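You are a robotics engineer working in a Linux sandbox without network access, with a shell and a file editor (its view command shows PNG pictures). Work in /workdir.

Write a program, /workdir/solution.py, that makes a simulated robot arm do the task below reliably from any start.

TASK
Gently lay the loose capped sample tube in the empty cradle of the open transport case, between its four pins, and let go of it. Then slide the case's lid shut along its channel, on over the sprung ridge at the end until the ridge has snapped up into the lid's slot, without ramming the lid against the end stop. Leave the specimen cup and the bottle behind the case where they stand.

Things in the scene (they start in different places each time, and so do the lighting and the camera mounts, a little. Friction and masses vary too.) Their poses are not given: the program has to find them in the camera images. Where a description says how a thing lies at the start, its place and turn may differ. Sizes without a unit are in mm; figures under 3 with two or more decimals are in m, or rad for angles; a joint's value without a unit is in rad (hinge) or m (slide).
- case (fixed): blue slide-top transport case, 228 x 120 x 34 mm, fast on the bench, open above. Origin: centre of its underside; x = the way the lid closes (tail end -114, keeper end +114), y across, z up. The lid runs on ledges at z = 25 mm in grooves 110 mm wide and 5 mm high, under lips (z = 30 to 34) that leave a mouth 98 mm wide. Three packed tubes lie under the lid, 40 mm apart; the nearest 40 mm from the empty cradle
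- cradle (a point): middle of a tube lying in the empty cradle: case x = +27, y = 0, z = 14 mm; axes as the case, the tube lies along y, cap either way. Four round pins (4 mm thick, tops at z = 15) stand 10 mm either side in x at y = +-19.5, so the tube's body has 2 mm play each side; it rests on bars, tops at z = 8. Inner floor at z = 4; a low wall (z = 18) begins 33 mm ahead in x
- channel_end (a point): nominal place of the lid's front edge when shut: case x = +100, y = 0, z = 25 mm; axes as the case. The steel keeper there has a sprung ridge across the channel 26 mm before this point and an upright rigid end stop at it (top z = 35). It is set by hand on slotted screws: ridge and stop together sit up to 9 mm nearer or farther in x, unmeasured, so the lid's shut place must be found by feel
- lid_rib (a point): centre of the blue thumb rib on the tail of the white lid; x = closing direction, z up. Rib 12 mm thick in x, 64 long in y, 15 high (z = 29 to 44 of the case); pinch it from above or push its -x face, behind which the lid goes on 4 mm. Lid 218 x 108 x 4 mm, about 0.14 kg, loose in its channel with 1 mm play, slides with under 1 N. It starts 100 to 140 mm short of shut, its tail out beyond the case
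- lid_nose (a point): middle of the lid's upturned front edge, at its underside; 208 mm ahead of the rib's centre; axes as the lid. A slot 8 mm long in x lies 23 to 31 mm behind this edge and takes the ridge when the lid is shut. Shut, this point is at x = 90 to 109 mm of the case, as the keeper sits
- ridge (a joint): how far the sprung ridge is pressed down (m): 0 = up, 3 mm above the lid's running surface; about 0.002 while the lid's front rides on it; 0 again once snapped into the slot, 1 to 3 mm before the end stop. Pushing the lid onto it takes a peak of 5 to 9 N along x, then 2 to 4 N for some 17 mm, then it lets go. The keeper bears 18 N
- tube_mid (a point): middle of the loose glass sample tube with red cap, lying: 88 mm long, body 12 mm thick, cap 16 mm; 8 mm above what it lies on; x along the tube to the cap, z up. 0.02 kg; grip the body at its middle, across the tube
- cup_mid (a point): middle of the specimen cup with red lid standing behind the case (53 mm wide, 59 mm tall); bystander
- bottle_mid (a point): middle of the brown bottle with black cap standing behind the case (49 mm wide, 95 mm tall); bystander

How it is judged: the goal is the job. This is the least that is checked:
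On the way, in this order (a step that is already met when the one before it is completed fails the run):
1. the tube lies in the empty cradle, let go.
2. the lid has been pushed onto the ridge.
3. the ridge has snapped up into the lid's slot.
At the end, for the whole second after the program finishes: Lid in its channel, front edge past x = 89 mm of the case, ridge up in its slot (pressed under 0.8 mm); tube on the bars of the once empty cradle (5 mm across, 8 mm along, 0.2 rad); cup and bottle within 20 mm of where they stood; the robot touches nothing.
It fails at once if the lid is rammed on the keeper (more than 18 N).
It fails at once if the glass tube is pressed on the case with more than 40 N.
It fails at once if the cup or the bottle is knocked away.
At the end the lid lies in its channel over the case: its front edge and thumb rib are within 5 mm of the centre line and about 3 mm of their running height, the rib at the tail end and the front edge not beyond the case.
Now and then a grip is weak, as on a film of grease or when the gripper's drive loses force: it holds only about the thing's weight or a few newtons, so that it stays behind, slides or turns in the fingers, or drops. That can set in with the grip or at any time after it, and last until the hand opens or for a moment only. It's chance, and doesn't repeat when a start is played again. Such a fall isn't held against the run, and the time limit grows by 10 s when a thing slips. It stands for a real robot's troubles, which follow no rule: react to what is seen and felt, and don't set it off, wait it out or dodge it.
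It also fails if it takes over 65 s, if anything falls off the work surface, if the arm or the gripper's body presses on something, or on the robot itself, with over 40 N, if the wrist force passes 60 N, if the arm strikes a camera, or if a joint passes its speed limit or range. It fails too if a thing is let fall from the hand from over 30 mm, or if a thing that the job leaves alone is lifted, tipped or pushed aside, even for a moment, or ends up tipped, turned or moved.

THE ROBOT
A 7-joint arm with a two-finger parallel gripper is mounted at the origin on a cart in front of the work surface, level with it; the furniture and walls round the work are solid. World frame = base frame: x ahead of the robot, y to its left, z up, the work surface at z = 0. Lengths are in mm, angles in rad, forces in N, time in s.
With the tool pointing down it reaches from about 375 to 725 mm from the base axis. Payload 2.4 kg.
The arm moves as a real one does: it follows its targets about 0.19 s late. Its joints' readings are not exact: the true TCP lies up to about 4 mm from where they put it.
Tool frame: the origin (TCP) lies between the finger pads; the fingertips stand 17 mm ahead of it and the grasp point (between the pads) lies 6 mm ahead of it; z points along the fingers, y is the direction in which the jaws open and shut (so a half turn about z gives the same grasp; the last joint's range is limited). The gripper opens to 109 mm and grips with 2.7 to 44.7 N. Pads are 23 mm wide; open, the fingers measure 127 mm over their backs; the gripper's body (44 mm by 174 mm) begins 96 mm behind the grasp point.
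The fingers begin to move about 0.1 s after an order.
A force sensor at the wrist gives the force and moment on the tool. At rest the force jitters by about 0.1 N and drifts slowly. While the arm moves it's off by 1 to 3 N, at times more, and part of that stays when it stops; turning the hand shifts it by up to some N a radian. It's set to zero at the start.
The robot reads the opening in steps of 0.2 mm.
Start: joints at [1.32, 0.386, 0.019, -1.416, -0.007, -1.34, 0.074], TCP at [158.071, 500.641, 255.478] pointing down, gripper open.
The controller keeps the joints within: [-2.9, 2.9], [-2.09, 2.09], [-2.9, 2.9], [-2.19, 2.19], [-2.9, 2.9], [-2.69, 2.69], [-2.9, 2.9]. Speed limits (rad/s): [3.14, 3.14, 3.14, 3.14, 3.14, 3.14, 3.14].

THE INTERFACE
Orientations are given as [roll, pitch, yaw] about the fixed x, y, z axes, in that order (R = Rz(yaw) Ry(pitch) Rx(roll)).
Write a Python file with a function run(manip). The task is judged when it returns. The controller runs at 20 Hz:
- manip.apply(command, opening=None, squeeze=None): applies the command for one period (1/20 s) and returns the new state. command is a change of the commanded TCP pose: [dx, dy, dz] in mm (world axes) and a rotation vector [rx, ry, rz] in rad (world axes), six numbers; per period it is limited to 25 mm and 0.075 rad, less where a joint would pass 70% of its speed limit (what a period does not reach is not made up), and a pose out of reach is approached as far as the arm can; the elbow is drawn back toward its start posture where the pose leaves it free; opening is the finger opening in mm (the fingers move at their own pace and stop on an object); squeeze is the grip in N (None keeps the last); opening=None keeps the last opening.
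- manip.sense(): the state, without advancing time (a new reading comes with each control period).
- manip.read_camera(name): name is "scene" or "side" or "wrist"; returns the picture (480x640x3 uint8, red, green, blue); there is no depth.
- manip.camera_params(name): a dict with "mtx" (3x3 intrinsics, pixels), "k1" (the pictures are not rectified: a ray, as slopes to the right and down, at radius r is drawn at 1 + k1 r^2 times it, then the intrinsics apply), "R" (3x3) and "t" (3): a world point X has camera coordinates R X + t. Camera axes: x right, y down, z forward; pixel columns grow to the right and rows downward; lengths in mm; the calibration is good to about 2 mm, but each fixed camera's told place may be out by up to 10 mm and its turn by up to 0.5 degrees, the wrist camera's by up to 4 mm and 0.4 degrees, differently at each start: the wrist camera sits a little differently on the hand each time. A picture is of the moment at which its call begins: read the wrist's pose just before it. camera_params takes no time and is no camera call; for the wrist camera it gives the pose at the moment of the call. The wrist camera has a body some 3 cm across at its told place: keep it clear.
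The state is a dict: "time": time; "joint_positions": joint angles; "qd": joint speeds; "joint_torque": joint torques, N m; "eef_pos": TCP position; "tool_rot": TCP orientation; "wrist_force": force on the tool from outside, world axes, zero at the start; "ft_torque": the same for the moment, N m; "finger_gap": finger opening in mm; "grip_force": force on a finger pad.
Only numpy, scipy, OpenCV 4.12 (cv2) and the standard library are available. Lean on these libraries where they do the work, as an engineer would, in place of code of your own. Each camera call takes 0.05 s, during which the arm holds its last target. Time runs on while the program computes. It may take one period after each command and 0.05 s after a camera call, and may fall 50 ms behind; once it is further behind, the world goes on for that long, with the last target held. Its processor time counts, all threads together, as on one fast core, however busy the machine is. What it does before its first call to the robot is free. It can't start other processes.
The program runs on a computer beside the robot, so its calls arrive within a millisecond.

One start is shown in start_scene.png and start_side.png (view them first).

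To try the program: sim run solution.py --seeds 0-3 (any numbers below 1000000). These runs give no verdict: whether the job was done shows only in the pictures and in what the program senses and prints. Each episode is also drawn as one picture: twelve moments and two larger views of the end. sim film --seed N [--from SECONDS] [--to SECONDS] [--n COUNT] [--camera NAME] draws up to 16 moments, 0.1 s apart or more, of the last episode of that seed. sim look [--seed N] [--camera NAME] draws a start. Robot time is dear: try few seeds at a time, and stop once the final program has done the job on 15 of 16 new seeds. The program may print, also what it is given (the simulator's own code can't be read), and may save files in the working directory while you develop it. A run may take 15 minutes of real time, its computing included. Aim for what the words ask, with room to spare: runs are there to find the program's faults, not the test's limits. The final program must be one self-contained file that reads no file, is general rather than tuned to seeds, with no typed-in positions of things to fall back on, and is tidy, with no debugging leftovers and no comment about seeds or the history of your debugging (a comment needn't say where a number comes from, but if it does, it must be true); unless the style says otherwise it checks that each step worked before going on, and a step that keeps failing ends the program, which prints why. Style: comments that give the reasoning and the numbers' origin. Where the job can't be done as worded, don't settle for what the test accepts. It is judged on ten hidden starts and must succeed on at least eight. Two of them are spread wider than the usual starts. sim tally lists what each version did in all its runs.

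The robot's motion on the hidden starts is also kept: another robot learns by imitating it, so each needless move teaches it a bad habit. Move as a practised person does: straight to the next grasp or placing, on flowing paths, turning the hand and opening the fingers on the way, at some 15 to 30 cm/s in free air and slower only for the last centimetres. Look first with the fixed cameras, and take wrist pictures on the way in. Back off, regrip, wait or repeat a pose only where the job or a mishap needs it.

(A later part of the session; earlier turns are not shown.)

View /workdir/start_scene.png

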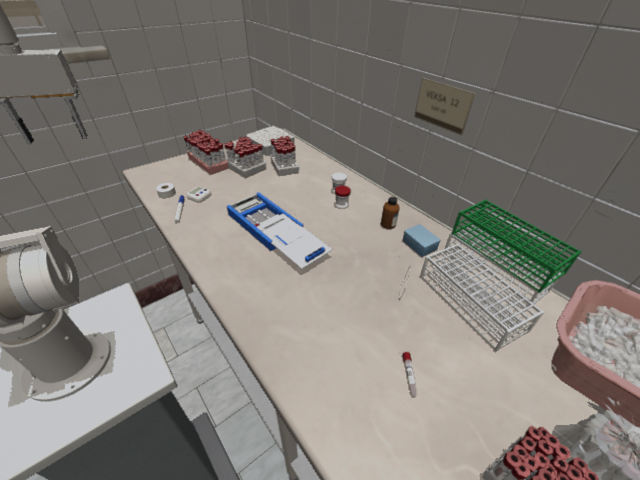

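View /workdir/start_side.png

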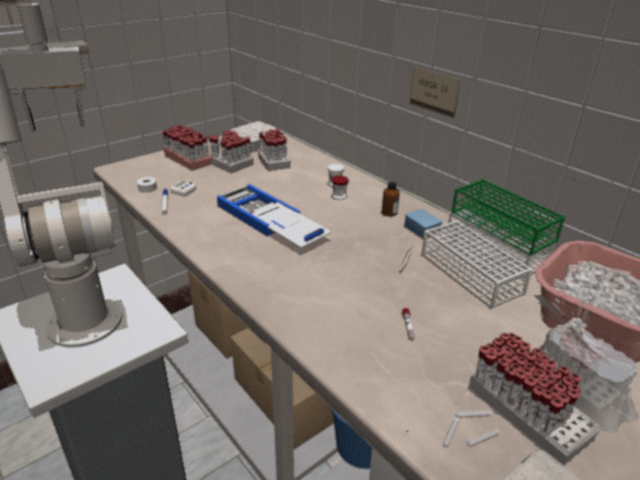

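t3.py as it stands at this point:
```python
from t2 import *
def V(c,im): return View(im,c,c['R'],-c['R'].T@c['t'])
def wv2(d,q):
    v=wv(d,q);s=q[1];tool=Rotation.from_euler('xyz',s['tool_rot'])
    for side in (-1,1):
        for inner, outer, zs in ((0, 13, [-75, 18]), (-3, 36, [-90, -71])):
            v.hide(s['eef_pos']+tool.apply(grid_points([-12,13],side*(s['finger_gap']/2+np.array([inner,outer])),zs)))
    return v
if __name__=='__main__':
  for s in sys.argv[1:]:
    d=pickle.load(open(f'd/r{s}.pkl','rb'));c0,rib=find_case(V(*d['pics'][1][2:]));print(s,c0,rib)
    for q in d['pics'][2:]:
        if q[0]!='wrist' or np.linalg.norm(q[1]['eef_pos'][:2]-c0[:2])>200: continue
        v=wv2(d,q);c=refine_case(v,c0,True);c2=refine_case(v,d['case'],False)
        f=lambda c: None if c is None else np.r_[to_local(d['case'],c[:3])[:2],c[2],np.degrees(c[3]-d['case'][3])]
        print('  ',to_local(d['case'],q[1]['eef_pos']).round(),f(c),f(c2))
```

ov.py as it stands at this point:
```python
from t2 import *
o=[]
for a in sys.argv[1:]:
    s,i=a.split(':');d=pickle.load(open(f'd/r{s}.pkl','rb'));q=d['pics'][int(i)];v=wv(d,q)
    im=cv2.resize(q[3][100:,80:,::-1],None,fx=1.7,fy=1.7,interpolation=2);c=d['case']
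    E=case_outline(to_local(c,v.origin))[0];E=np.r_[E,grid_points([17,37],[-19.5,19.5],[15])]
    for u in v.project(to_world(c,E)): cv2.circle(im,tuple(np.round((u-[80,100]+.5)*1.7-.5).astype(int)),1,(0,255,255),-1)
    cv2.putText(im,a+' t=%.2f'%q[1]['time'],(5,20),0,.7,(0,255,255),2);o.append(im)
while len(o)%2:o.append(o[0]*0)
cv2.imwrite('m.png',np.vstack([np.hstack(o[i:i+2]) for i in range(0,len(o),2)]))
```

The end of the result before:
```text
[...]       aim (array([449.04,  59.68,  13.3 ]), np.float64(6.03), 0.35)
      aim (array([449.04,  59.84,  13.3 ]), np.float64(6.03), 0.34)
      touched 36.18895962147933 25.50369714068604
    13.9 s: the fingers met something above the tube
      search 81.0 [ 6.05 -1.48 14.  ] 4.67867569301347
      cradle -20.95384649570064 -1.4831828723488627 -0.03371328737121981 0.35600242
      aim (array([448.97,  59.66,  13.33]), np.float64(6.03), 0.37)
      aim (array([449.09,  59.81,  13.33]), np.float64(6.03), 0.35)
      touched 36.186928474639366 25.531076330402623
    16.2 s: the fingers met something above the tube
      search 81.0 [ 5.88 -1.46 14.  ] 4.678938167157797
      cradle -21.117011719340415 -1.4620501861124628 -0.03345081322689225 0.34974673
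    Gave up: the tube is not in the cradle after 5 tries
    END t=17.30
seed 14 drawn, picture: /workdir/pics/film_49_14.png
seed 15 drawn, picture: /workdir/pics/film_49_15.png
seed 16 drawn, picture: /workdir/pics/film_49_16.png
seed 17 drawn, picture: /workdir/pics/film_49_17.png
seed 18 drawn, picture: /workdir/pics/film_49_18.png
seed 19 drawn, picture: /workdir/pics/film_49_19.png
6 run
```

```bash
cd /workdir; python3 - <<'E'
from t3 import *
o=[]
for s,idx in ((16,(5,6,7,8,9,12)),(17,(5,6,7)),(19,(5,6,7))):
    d=pickle.load(open(f'd/r{s}.pkl','rb'));print(s,d['rib'],[(i,p[0][0:2],round(p[1]['time'],1)) for i,p in enumerate(d['pics'])])
    for i in idx:
        q=d['pics'][i];im=q[3][...,::-1].copy();cv2.putText(im,'%d:%d t=%.2f'%(s,i,q[1]['time']),(5,20),0,.7,(0,255,255),2);o.append(im)
cv2.imwrite('m.png',np.vstack([np.hstack(o[i:i+3]) for i in range(0,12,3)]))
E
sim film --seed 15 --from 1.6 --to 15.3 --n 16 --camera wrist; ls d/r15* d/run*
```

View /workdir/m.png

```text
16 -236.0 [(0, 'wr', 0.0), (1, 'sc', 0.1), (2, 'wr', 2.4), (3, 'wr', 4.3), (4, 'wr', 4.8), (5, 'wr', 8.9), (6, 'sc', 8.9), (7, 'wr', 9.8), (8, 'wr', 10.3), (9, 'wr', 10.9), (10, 'sc', 10.9), (11, 'si', 11.0), (12, 'wr', 11.9), (13, 'wr', 13.1), (14, 'wr', 13.6), (15, 'wr', 14.2), (16, 'sc', 14.2), (17, 'wr', 15.2), (18, 'wr', 15.8), (19, 'wr', 16.4), (20, 'sc', 16.4), (21, 'si', 16.4), (22, 'wr', 17.4), (23, 'wr', 18.5), (24, 'wr', 19.0), (25, 'wr', 19.6), (26, 'sc', 19.6), (27, 'wr', 19.7)]
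17 -219.0 [(0, 'wr', 0.0), (1, 'sc', 0.1), (2, 'wr', 2.5), (3, 'wr', 4.0), (4, 'wr', 4.5), (5, 'wr', 8.4), (6, 'wr', 8.6), (7, 'wr', 9.1), (8, 'wr', 9.7), (9, 'wr', 9.8), (10, 'wr', 10.3), (11, 'wr', 10.9), (12, 'wr', 11.1), (13, 'wr', 11.6), (14, 'wr', 12.2), (15, 'wr', 12.3), (16, 'wr', 12.8), (17, 'wr', 13.4), (18, 'wr', 13.4)]
19 -228.0 [(0, 'wr', 0.0), (1, 'sc', 0.1), (2, 'wr', 2.5), (3, 'wr', 3.6), (4, 'wr', 4.2), (5, 'wr', 8.2), (6, 'wr', 8.4), (7, 'wr', 8.9), (8, 'wr', 10.5), (9, 'wr', 10.7), (10, 'wr', 11.2), (11, 'wr', 12.8), (12, 'wr', 12.9), (13, 'wr', 13.4), (14, 'wr', 15.0), (15, 'wr', 15.2), (16, 'wr', 15.7), (17, 'wr', 17.2), (18, 'wr', 17.3)]
picture: /workdir/pics/part_0_15.png
ls: cannot access 'd/r15*': No such file or directory
ls: cannot access 'd/run*': No such file or directory
```

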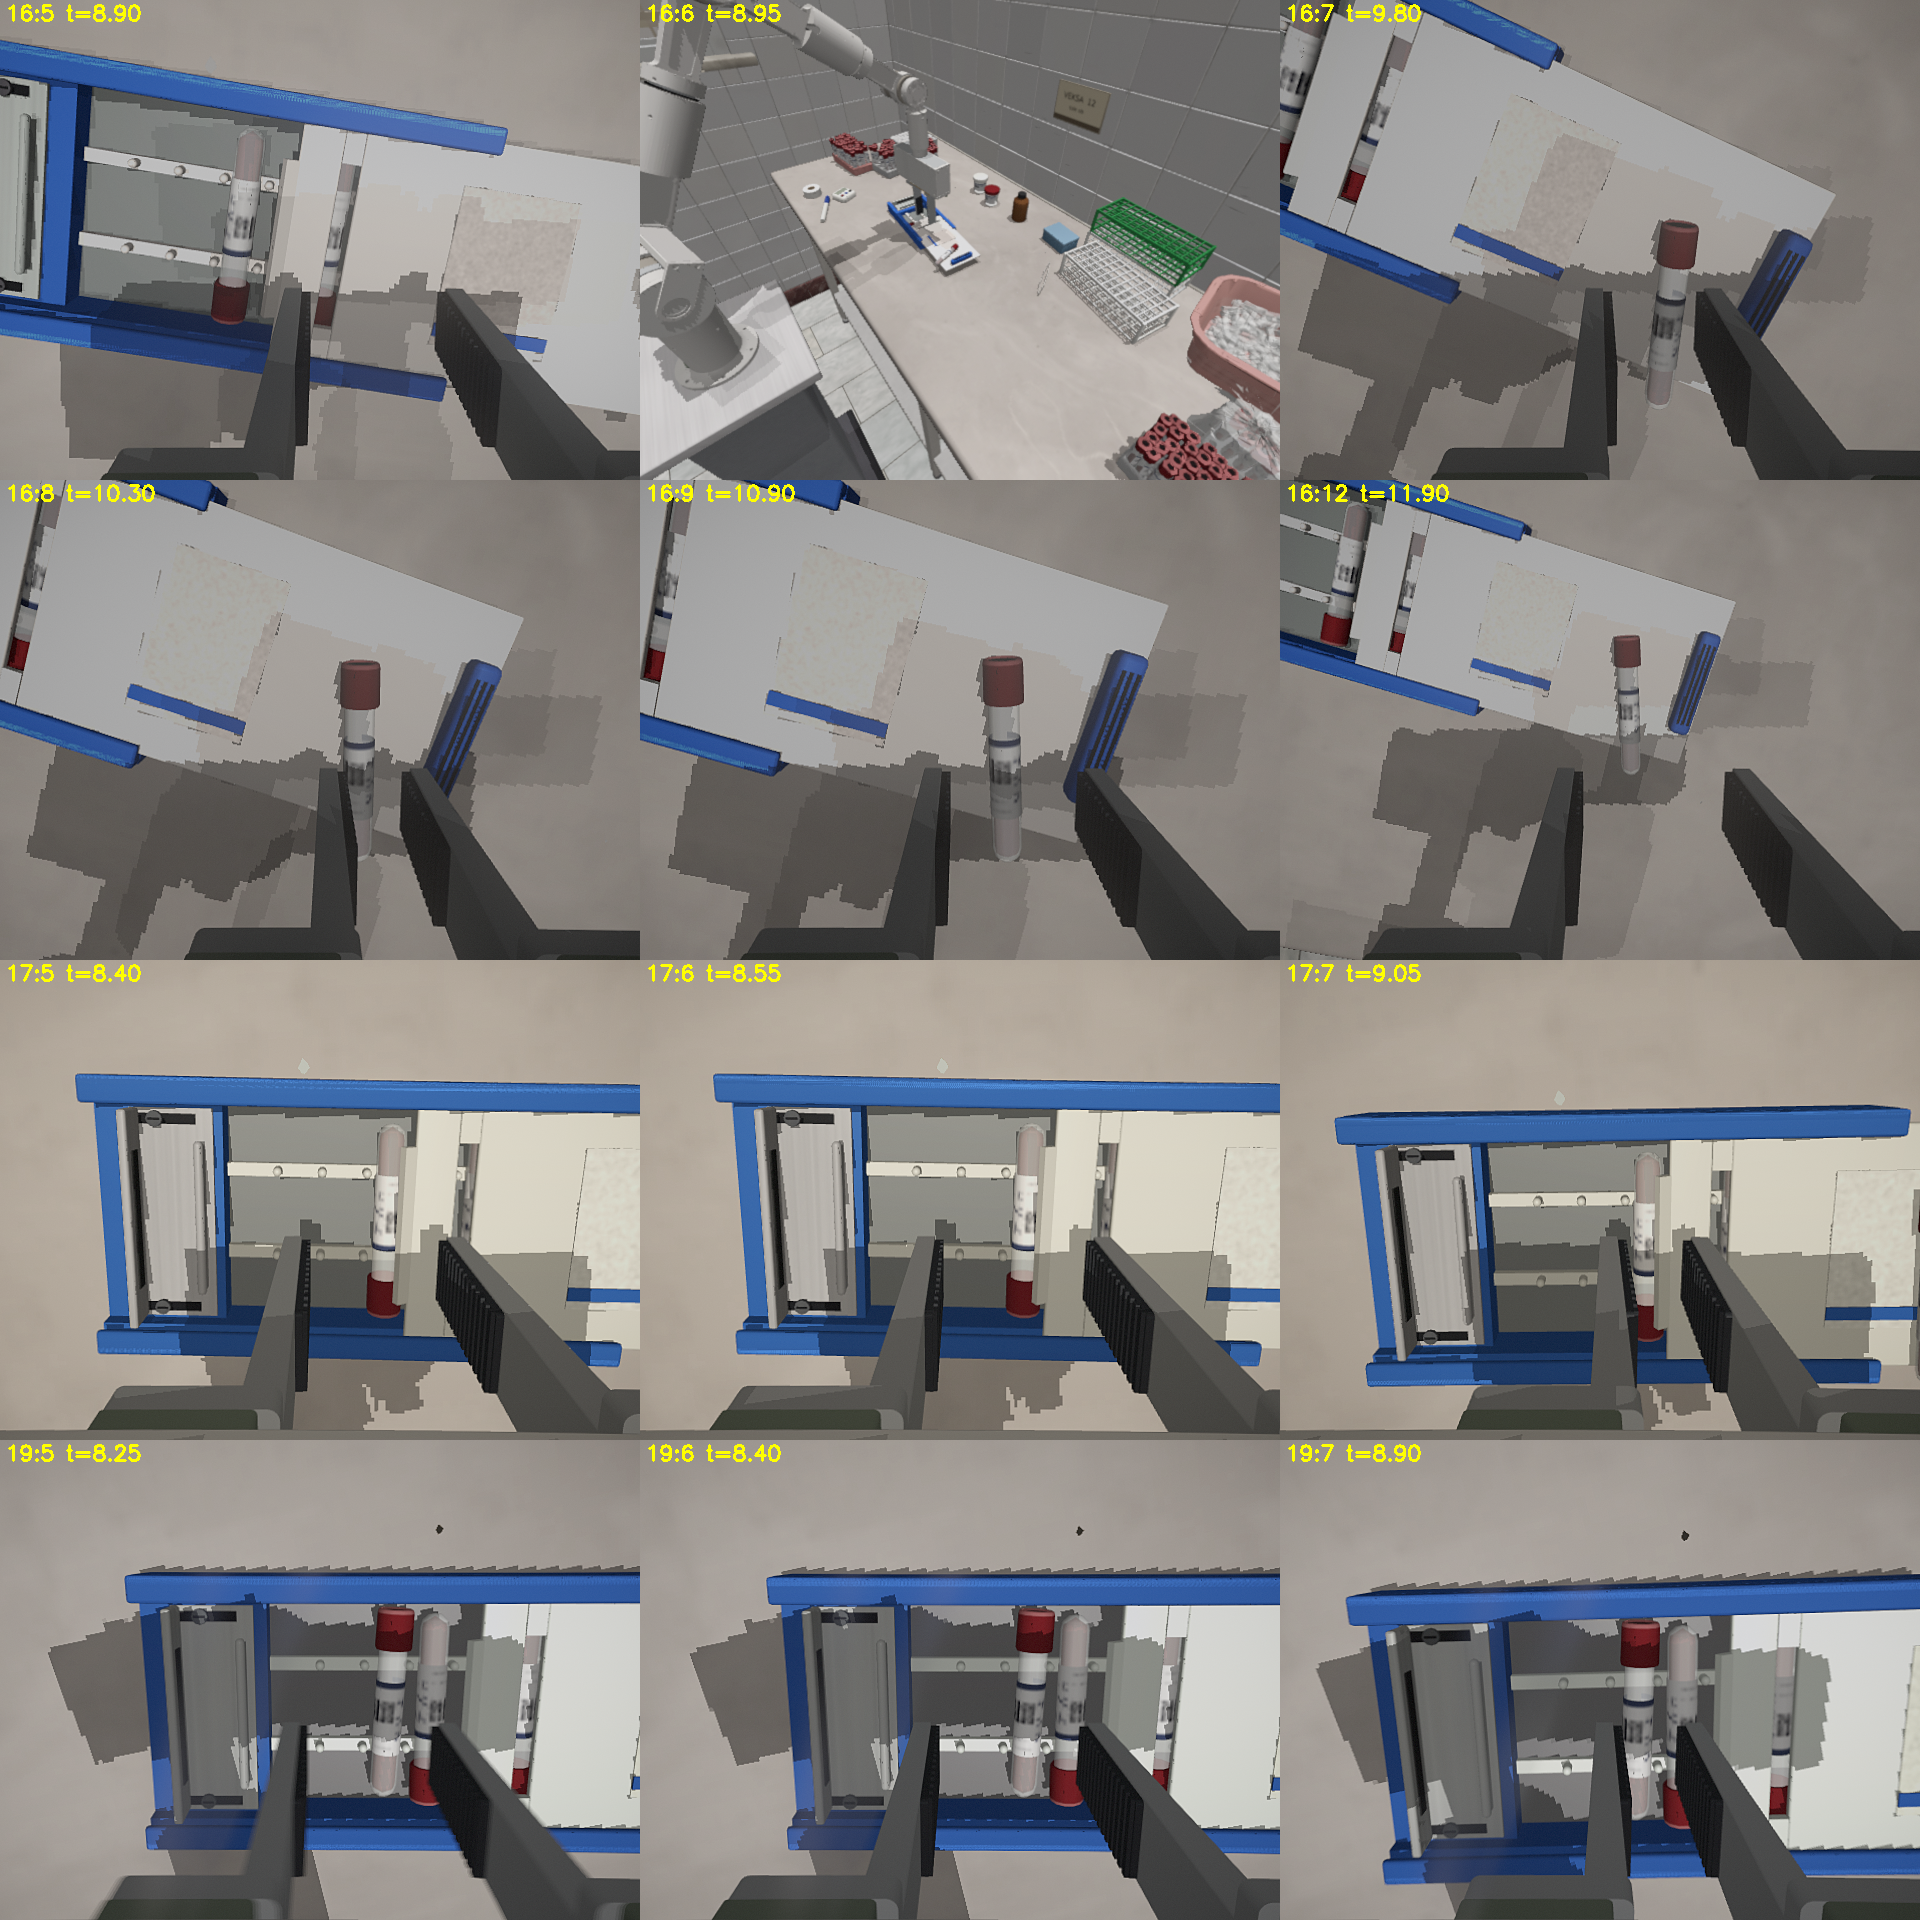

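View /workdir/pics/part_0_15.png

```bash
cd /workdir; grep -A28 "^seed 15: " log.txt | grep "case"; python3 - <<'E'
from t3 import *
d=pickle.load(open('d/r16.pkl','rb'))
for i in (3,4,7,8,9,12):
    v=wv2(d,d['pics'][i])
    for c,a in red_patches(v,.3):
        cap=resting_place(v,c,d['case'],d['rib'])
        if cap is not None: print(i,c,a,round(a/cap_area(v,cap),2),trace_closely(v,cap),v.image[int(c[1]),int(c[0])])
E
```

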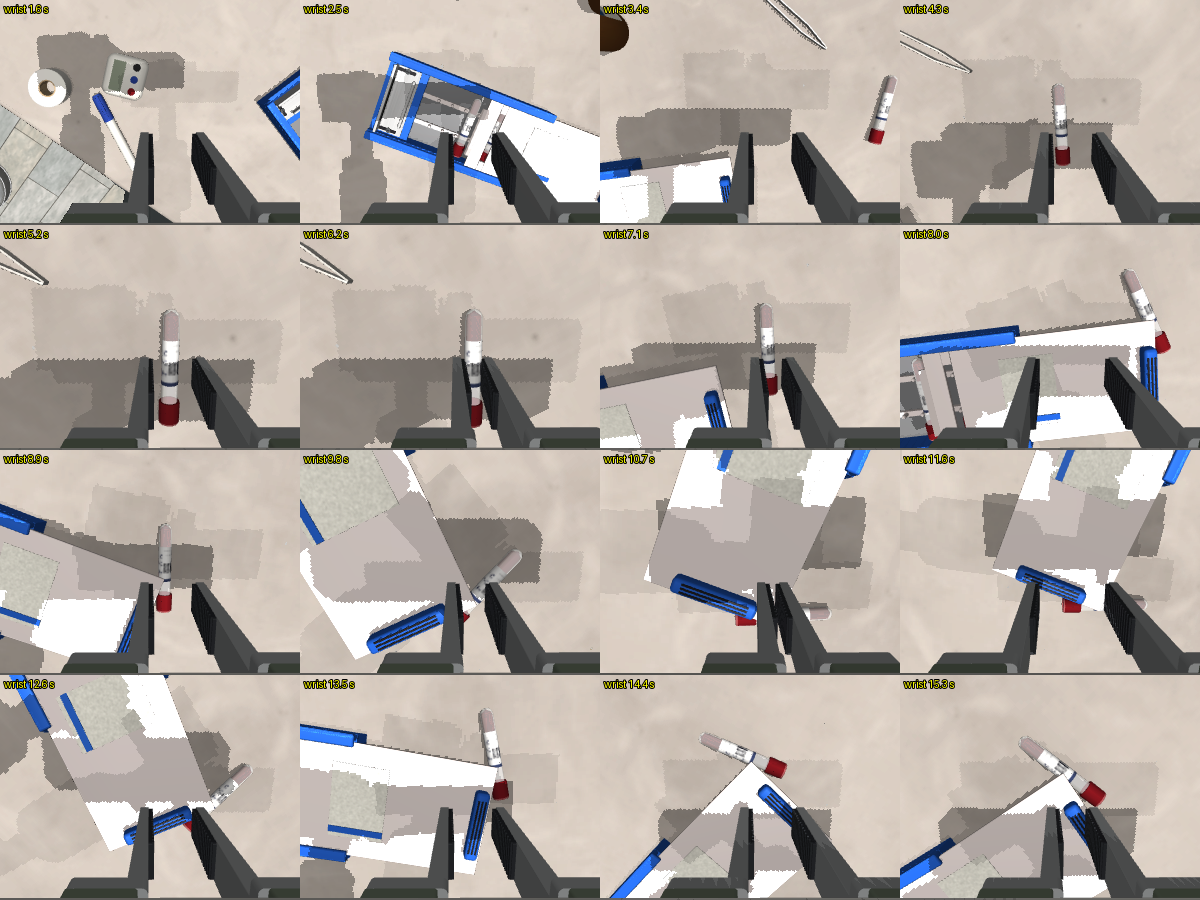

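```text
      case [558.84 101.88 -11.44   1.34] [ -2.24 -31.24 191.85]
      case [568.1 134.3  -1.6   1.5] [-10.56   0.69 194.36]
3 [344.75 179.  ] 8 0.01 (np.float64(0.9293878266869804), np.float32(0.018436644)) [158  99  99]
3 [346.37 198.35] 888 0.88 (np.float64(0.9555677654668955), np.float32(0.13723555)) [98 50 49]
4 [365.5 181.5] 8 0.0 (np.float64(0.7592182246175334), np.float32(0.019055055)) [160 104 105]
4 [364.93 206.72] 1471 0.88 (np.float64(0.9555677654668954), np.float32(0.15134779)) [119  58  57]
7 [  3.25 156.26] 221 0.11 (np.float64(3.1808625617596658), np.float32(0.39303374)) [49 13 15]
7 [ 72.72 185.54] 485 0.26 (np.float64(3.2986722862692828), np.float32(0.2520811)) [91 21 24]
7 [397.5 221. ] 8 0.0 (np.float64(1.7016960206944713), np.float32(0.013477457)) [121  77  78]
7 [401.12 251.5 ] 726 0.45 (np.float64(0.222529479629277), np.float32(0.09964498)) [87 56 54]
8 [ 17.91 173.73] 498 0.24 (np.float64(3.010692959690218), np.float32(0.28319556)) [83 23 25]
8 [354.5 181. ] 12 0.01 (np.float64(0.3272492347489368), np.float32(0.011692217)) [124  82  82]
8 [365.5 181. ] 8 0.0 (np.float64(6.335545184739416), np.float32(0.013680136)) [114  76  76]
8 [362.77 210.89] 592 0.33 (np.float64(0.24870941840919197), np.float32(0.17146908)) [89 57 56]
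9 [ 13.93 184.46] 516 0.23 (np.float64(3.036872898470133), np.float32(0.26857835)) [82 18 20]
9 [365.89 207.05] 558 0.3 (np.float64(0.24870941840919197), np.float32(0.15838803)) [90 58 57]
12 [ 55.3  150.29] 774 0.84 (np.float64(3.076142806640006), np.float32(0.41316217)) [89 22 24]
12 [116.86 161.68] 236 0.27 (np.float64(3.036872898470133), np.float32(0.27764556)) [101  28  31]
12 [350.38 162.94] 16 0.02 (np.float64(4.358959806855838), np.float32(0.011619768)) [92 60 59]
12 [346.67 165.67] 9 0.01 (np.float64(0.2748893571891069), np.float32(0.15293187)) [91 62 60]
12 [350.07 172.7 ] 27 0.03 (np.float64(0.23561944901923446), np.float32(0.15926884)) [93 61 60]
12 [346.4  179.93] 40 0.05 (np.float64(0.2879793265790644), np.float32(0.16014007)) [90 60 60]
12 [351.38 185.23] 13 0.02 (np.float64(2.788163480060941), np.float32(0.009216428)) [91 60 59]
```

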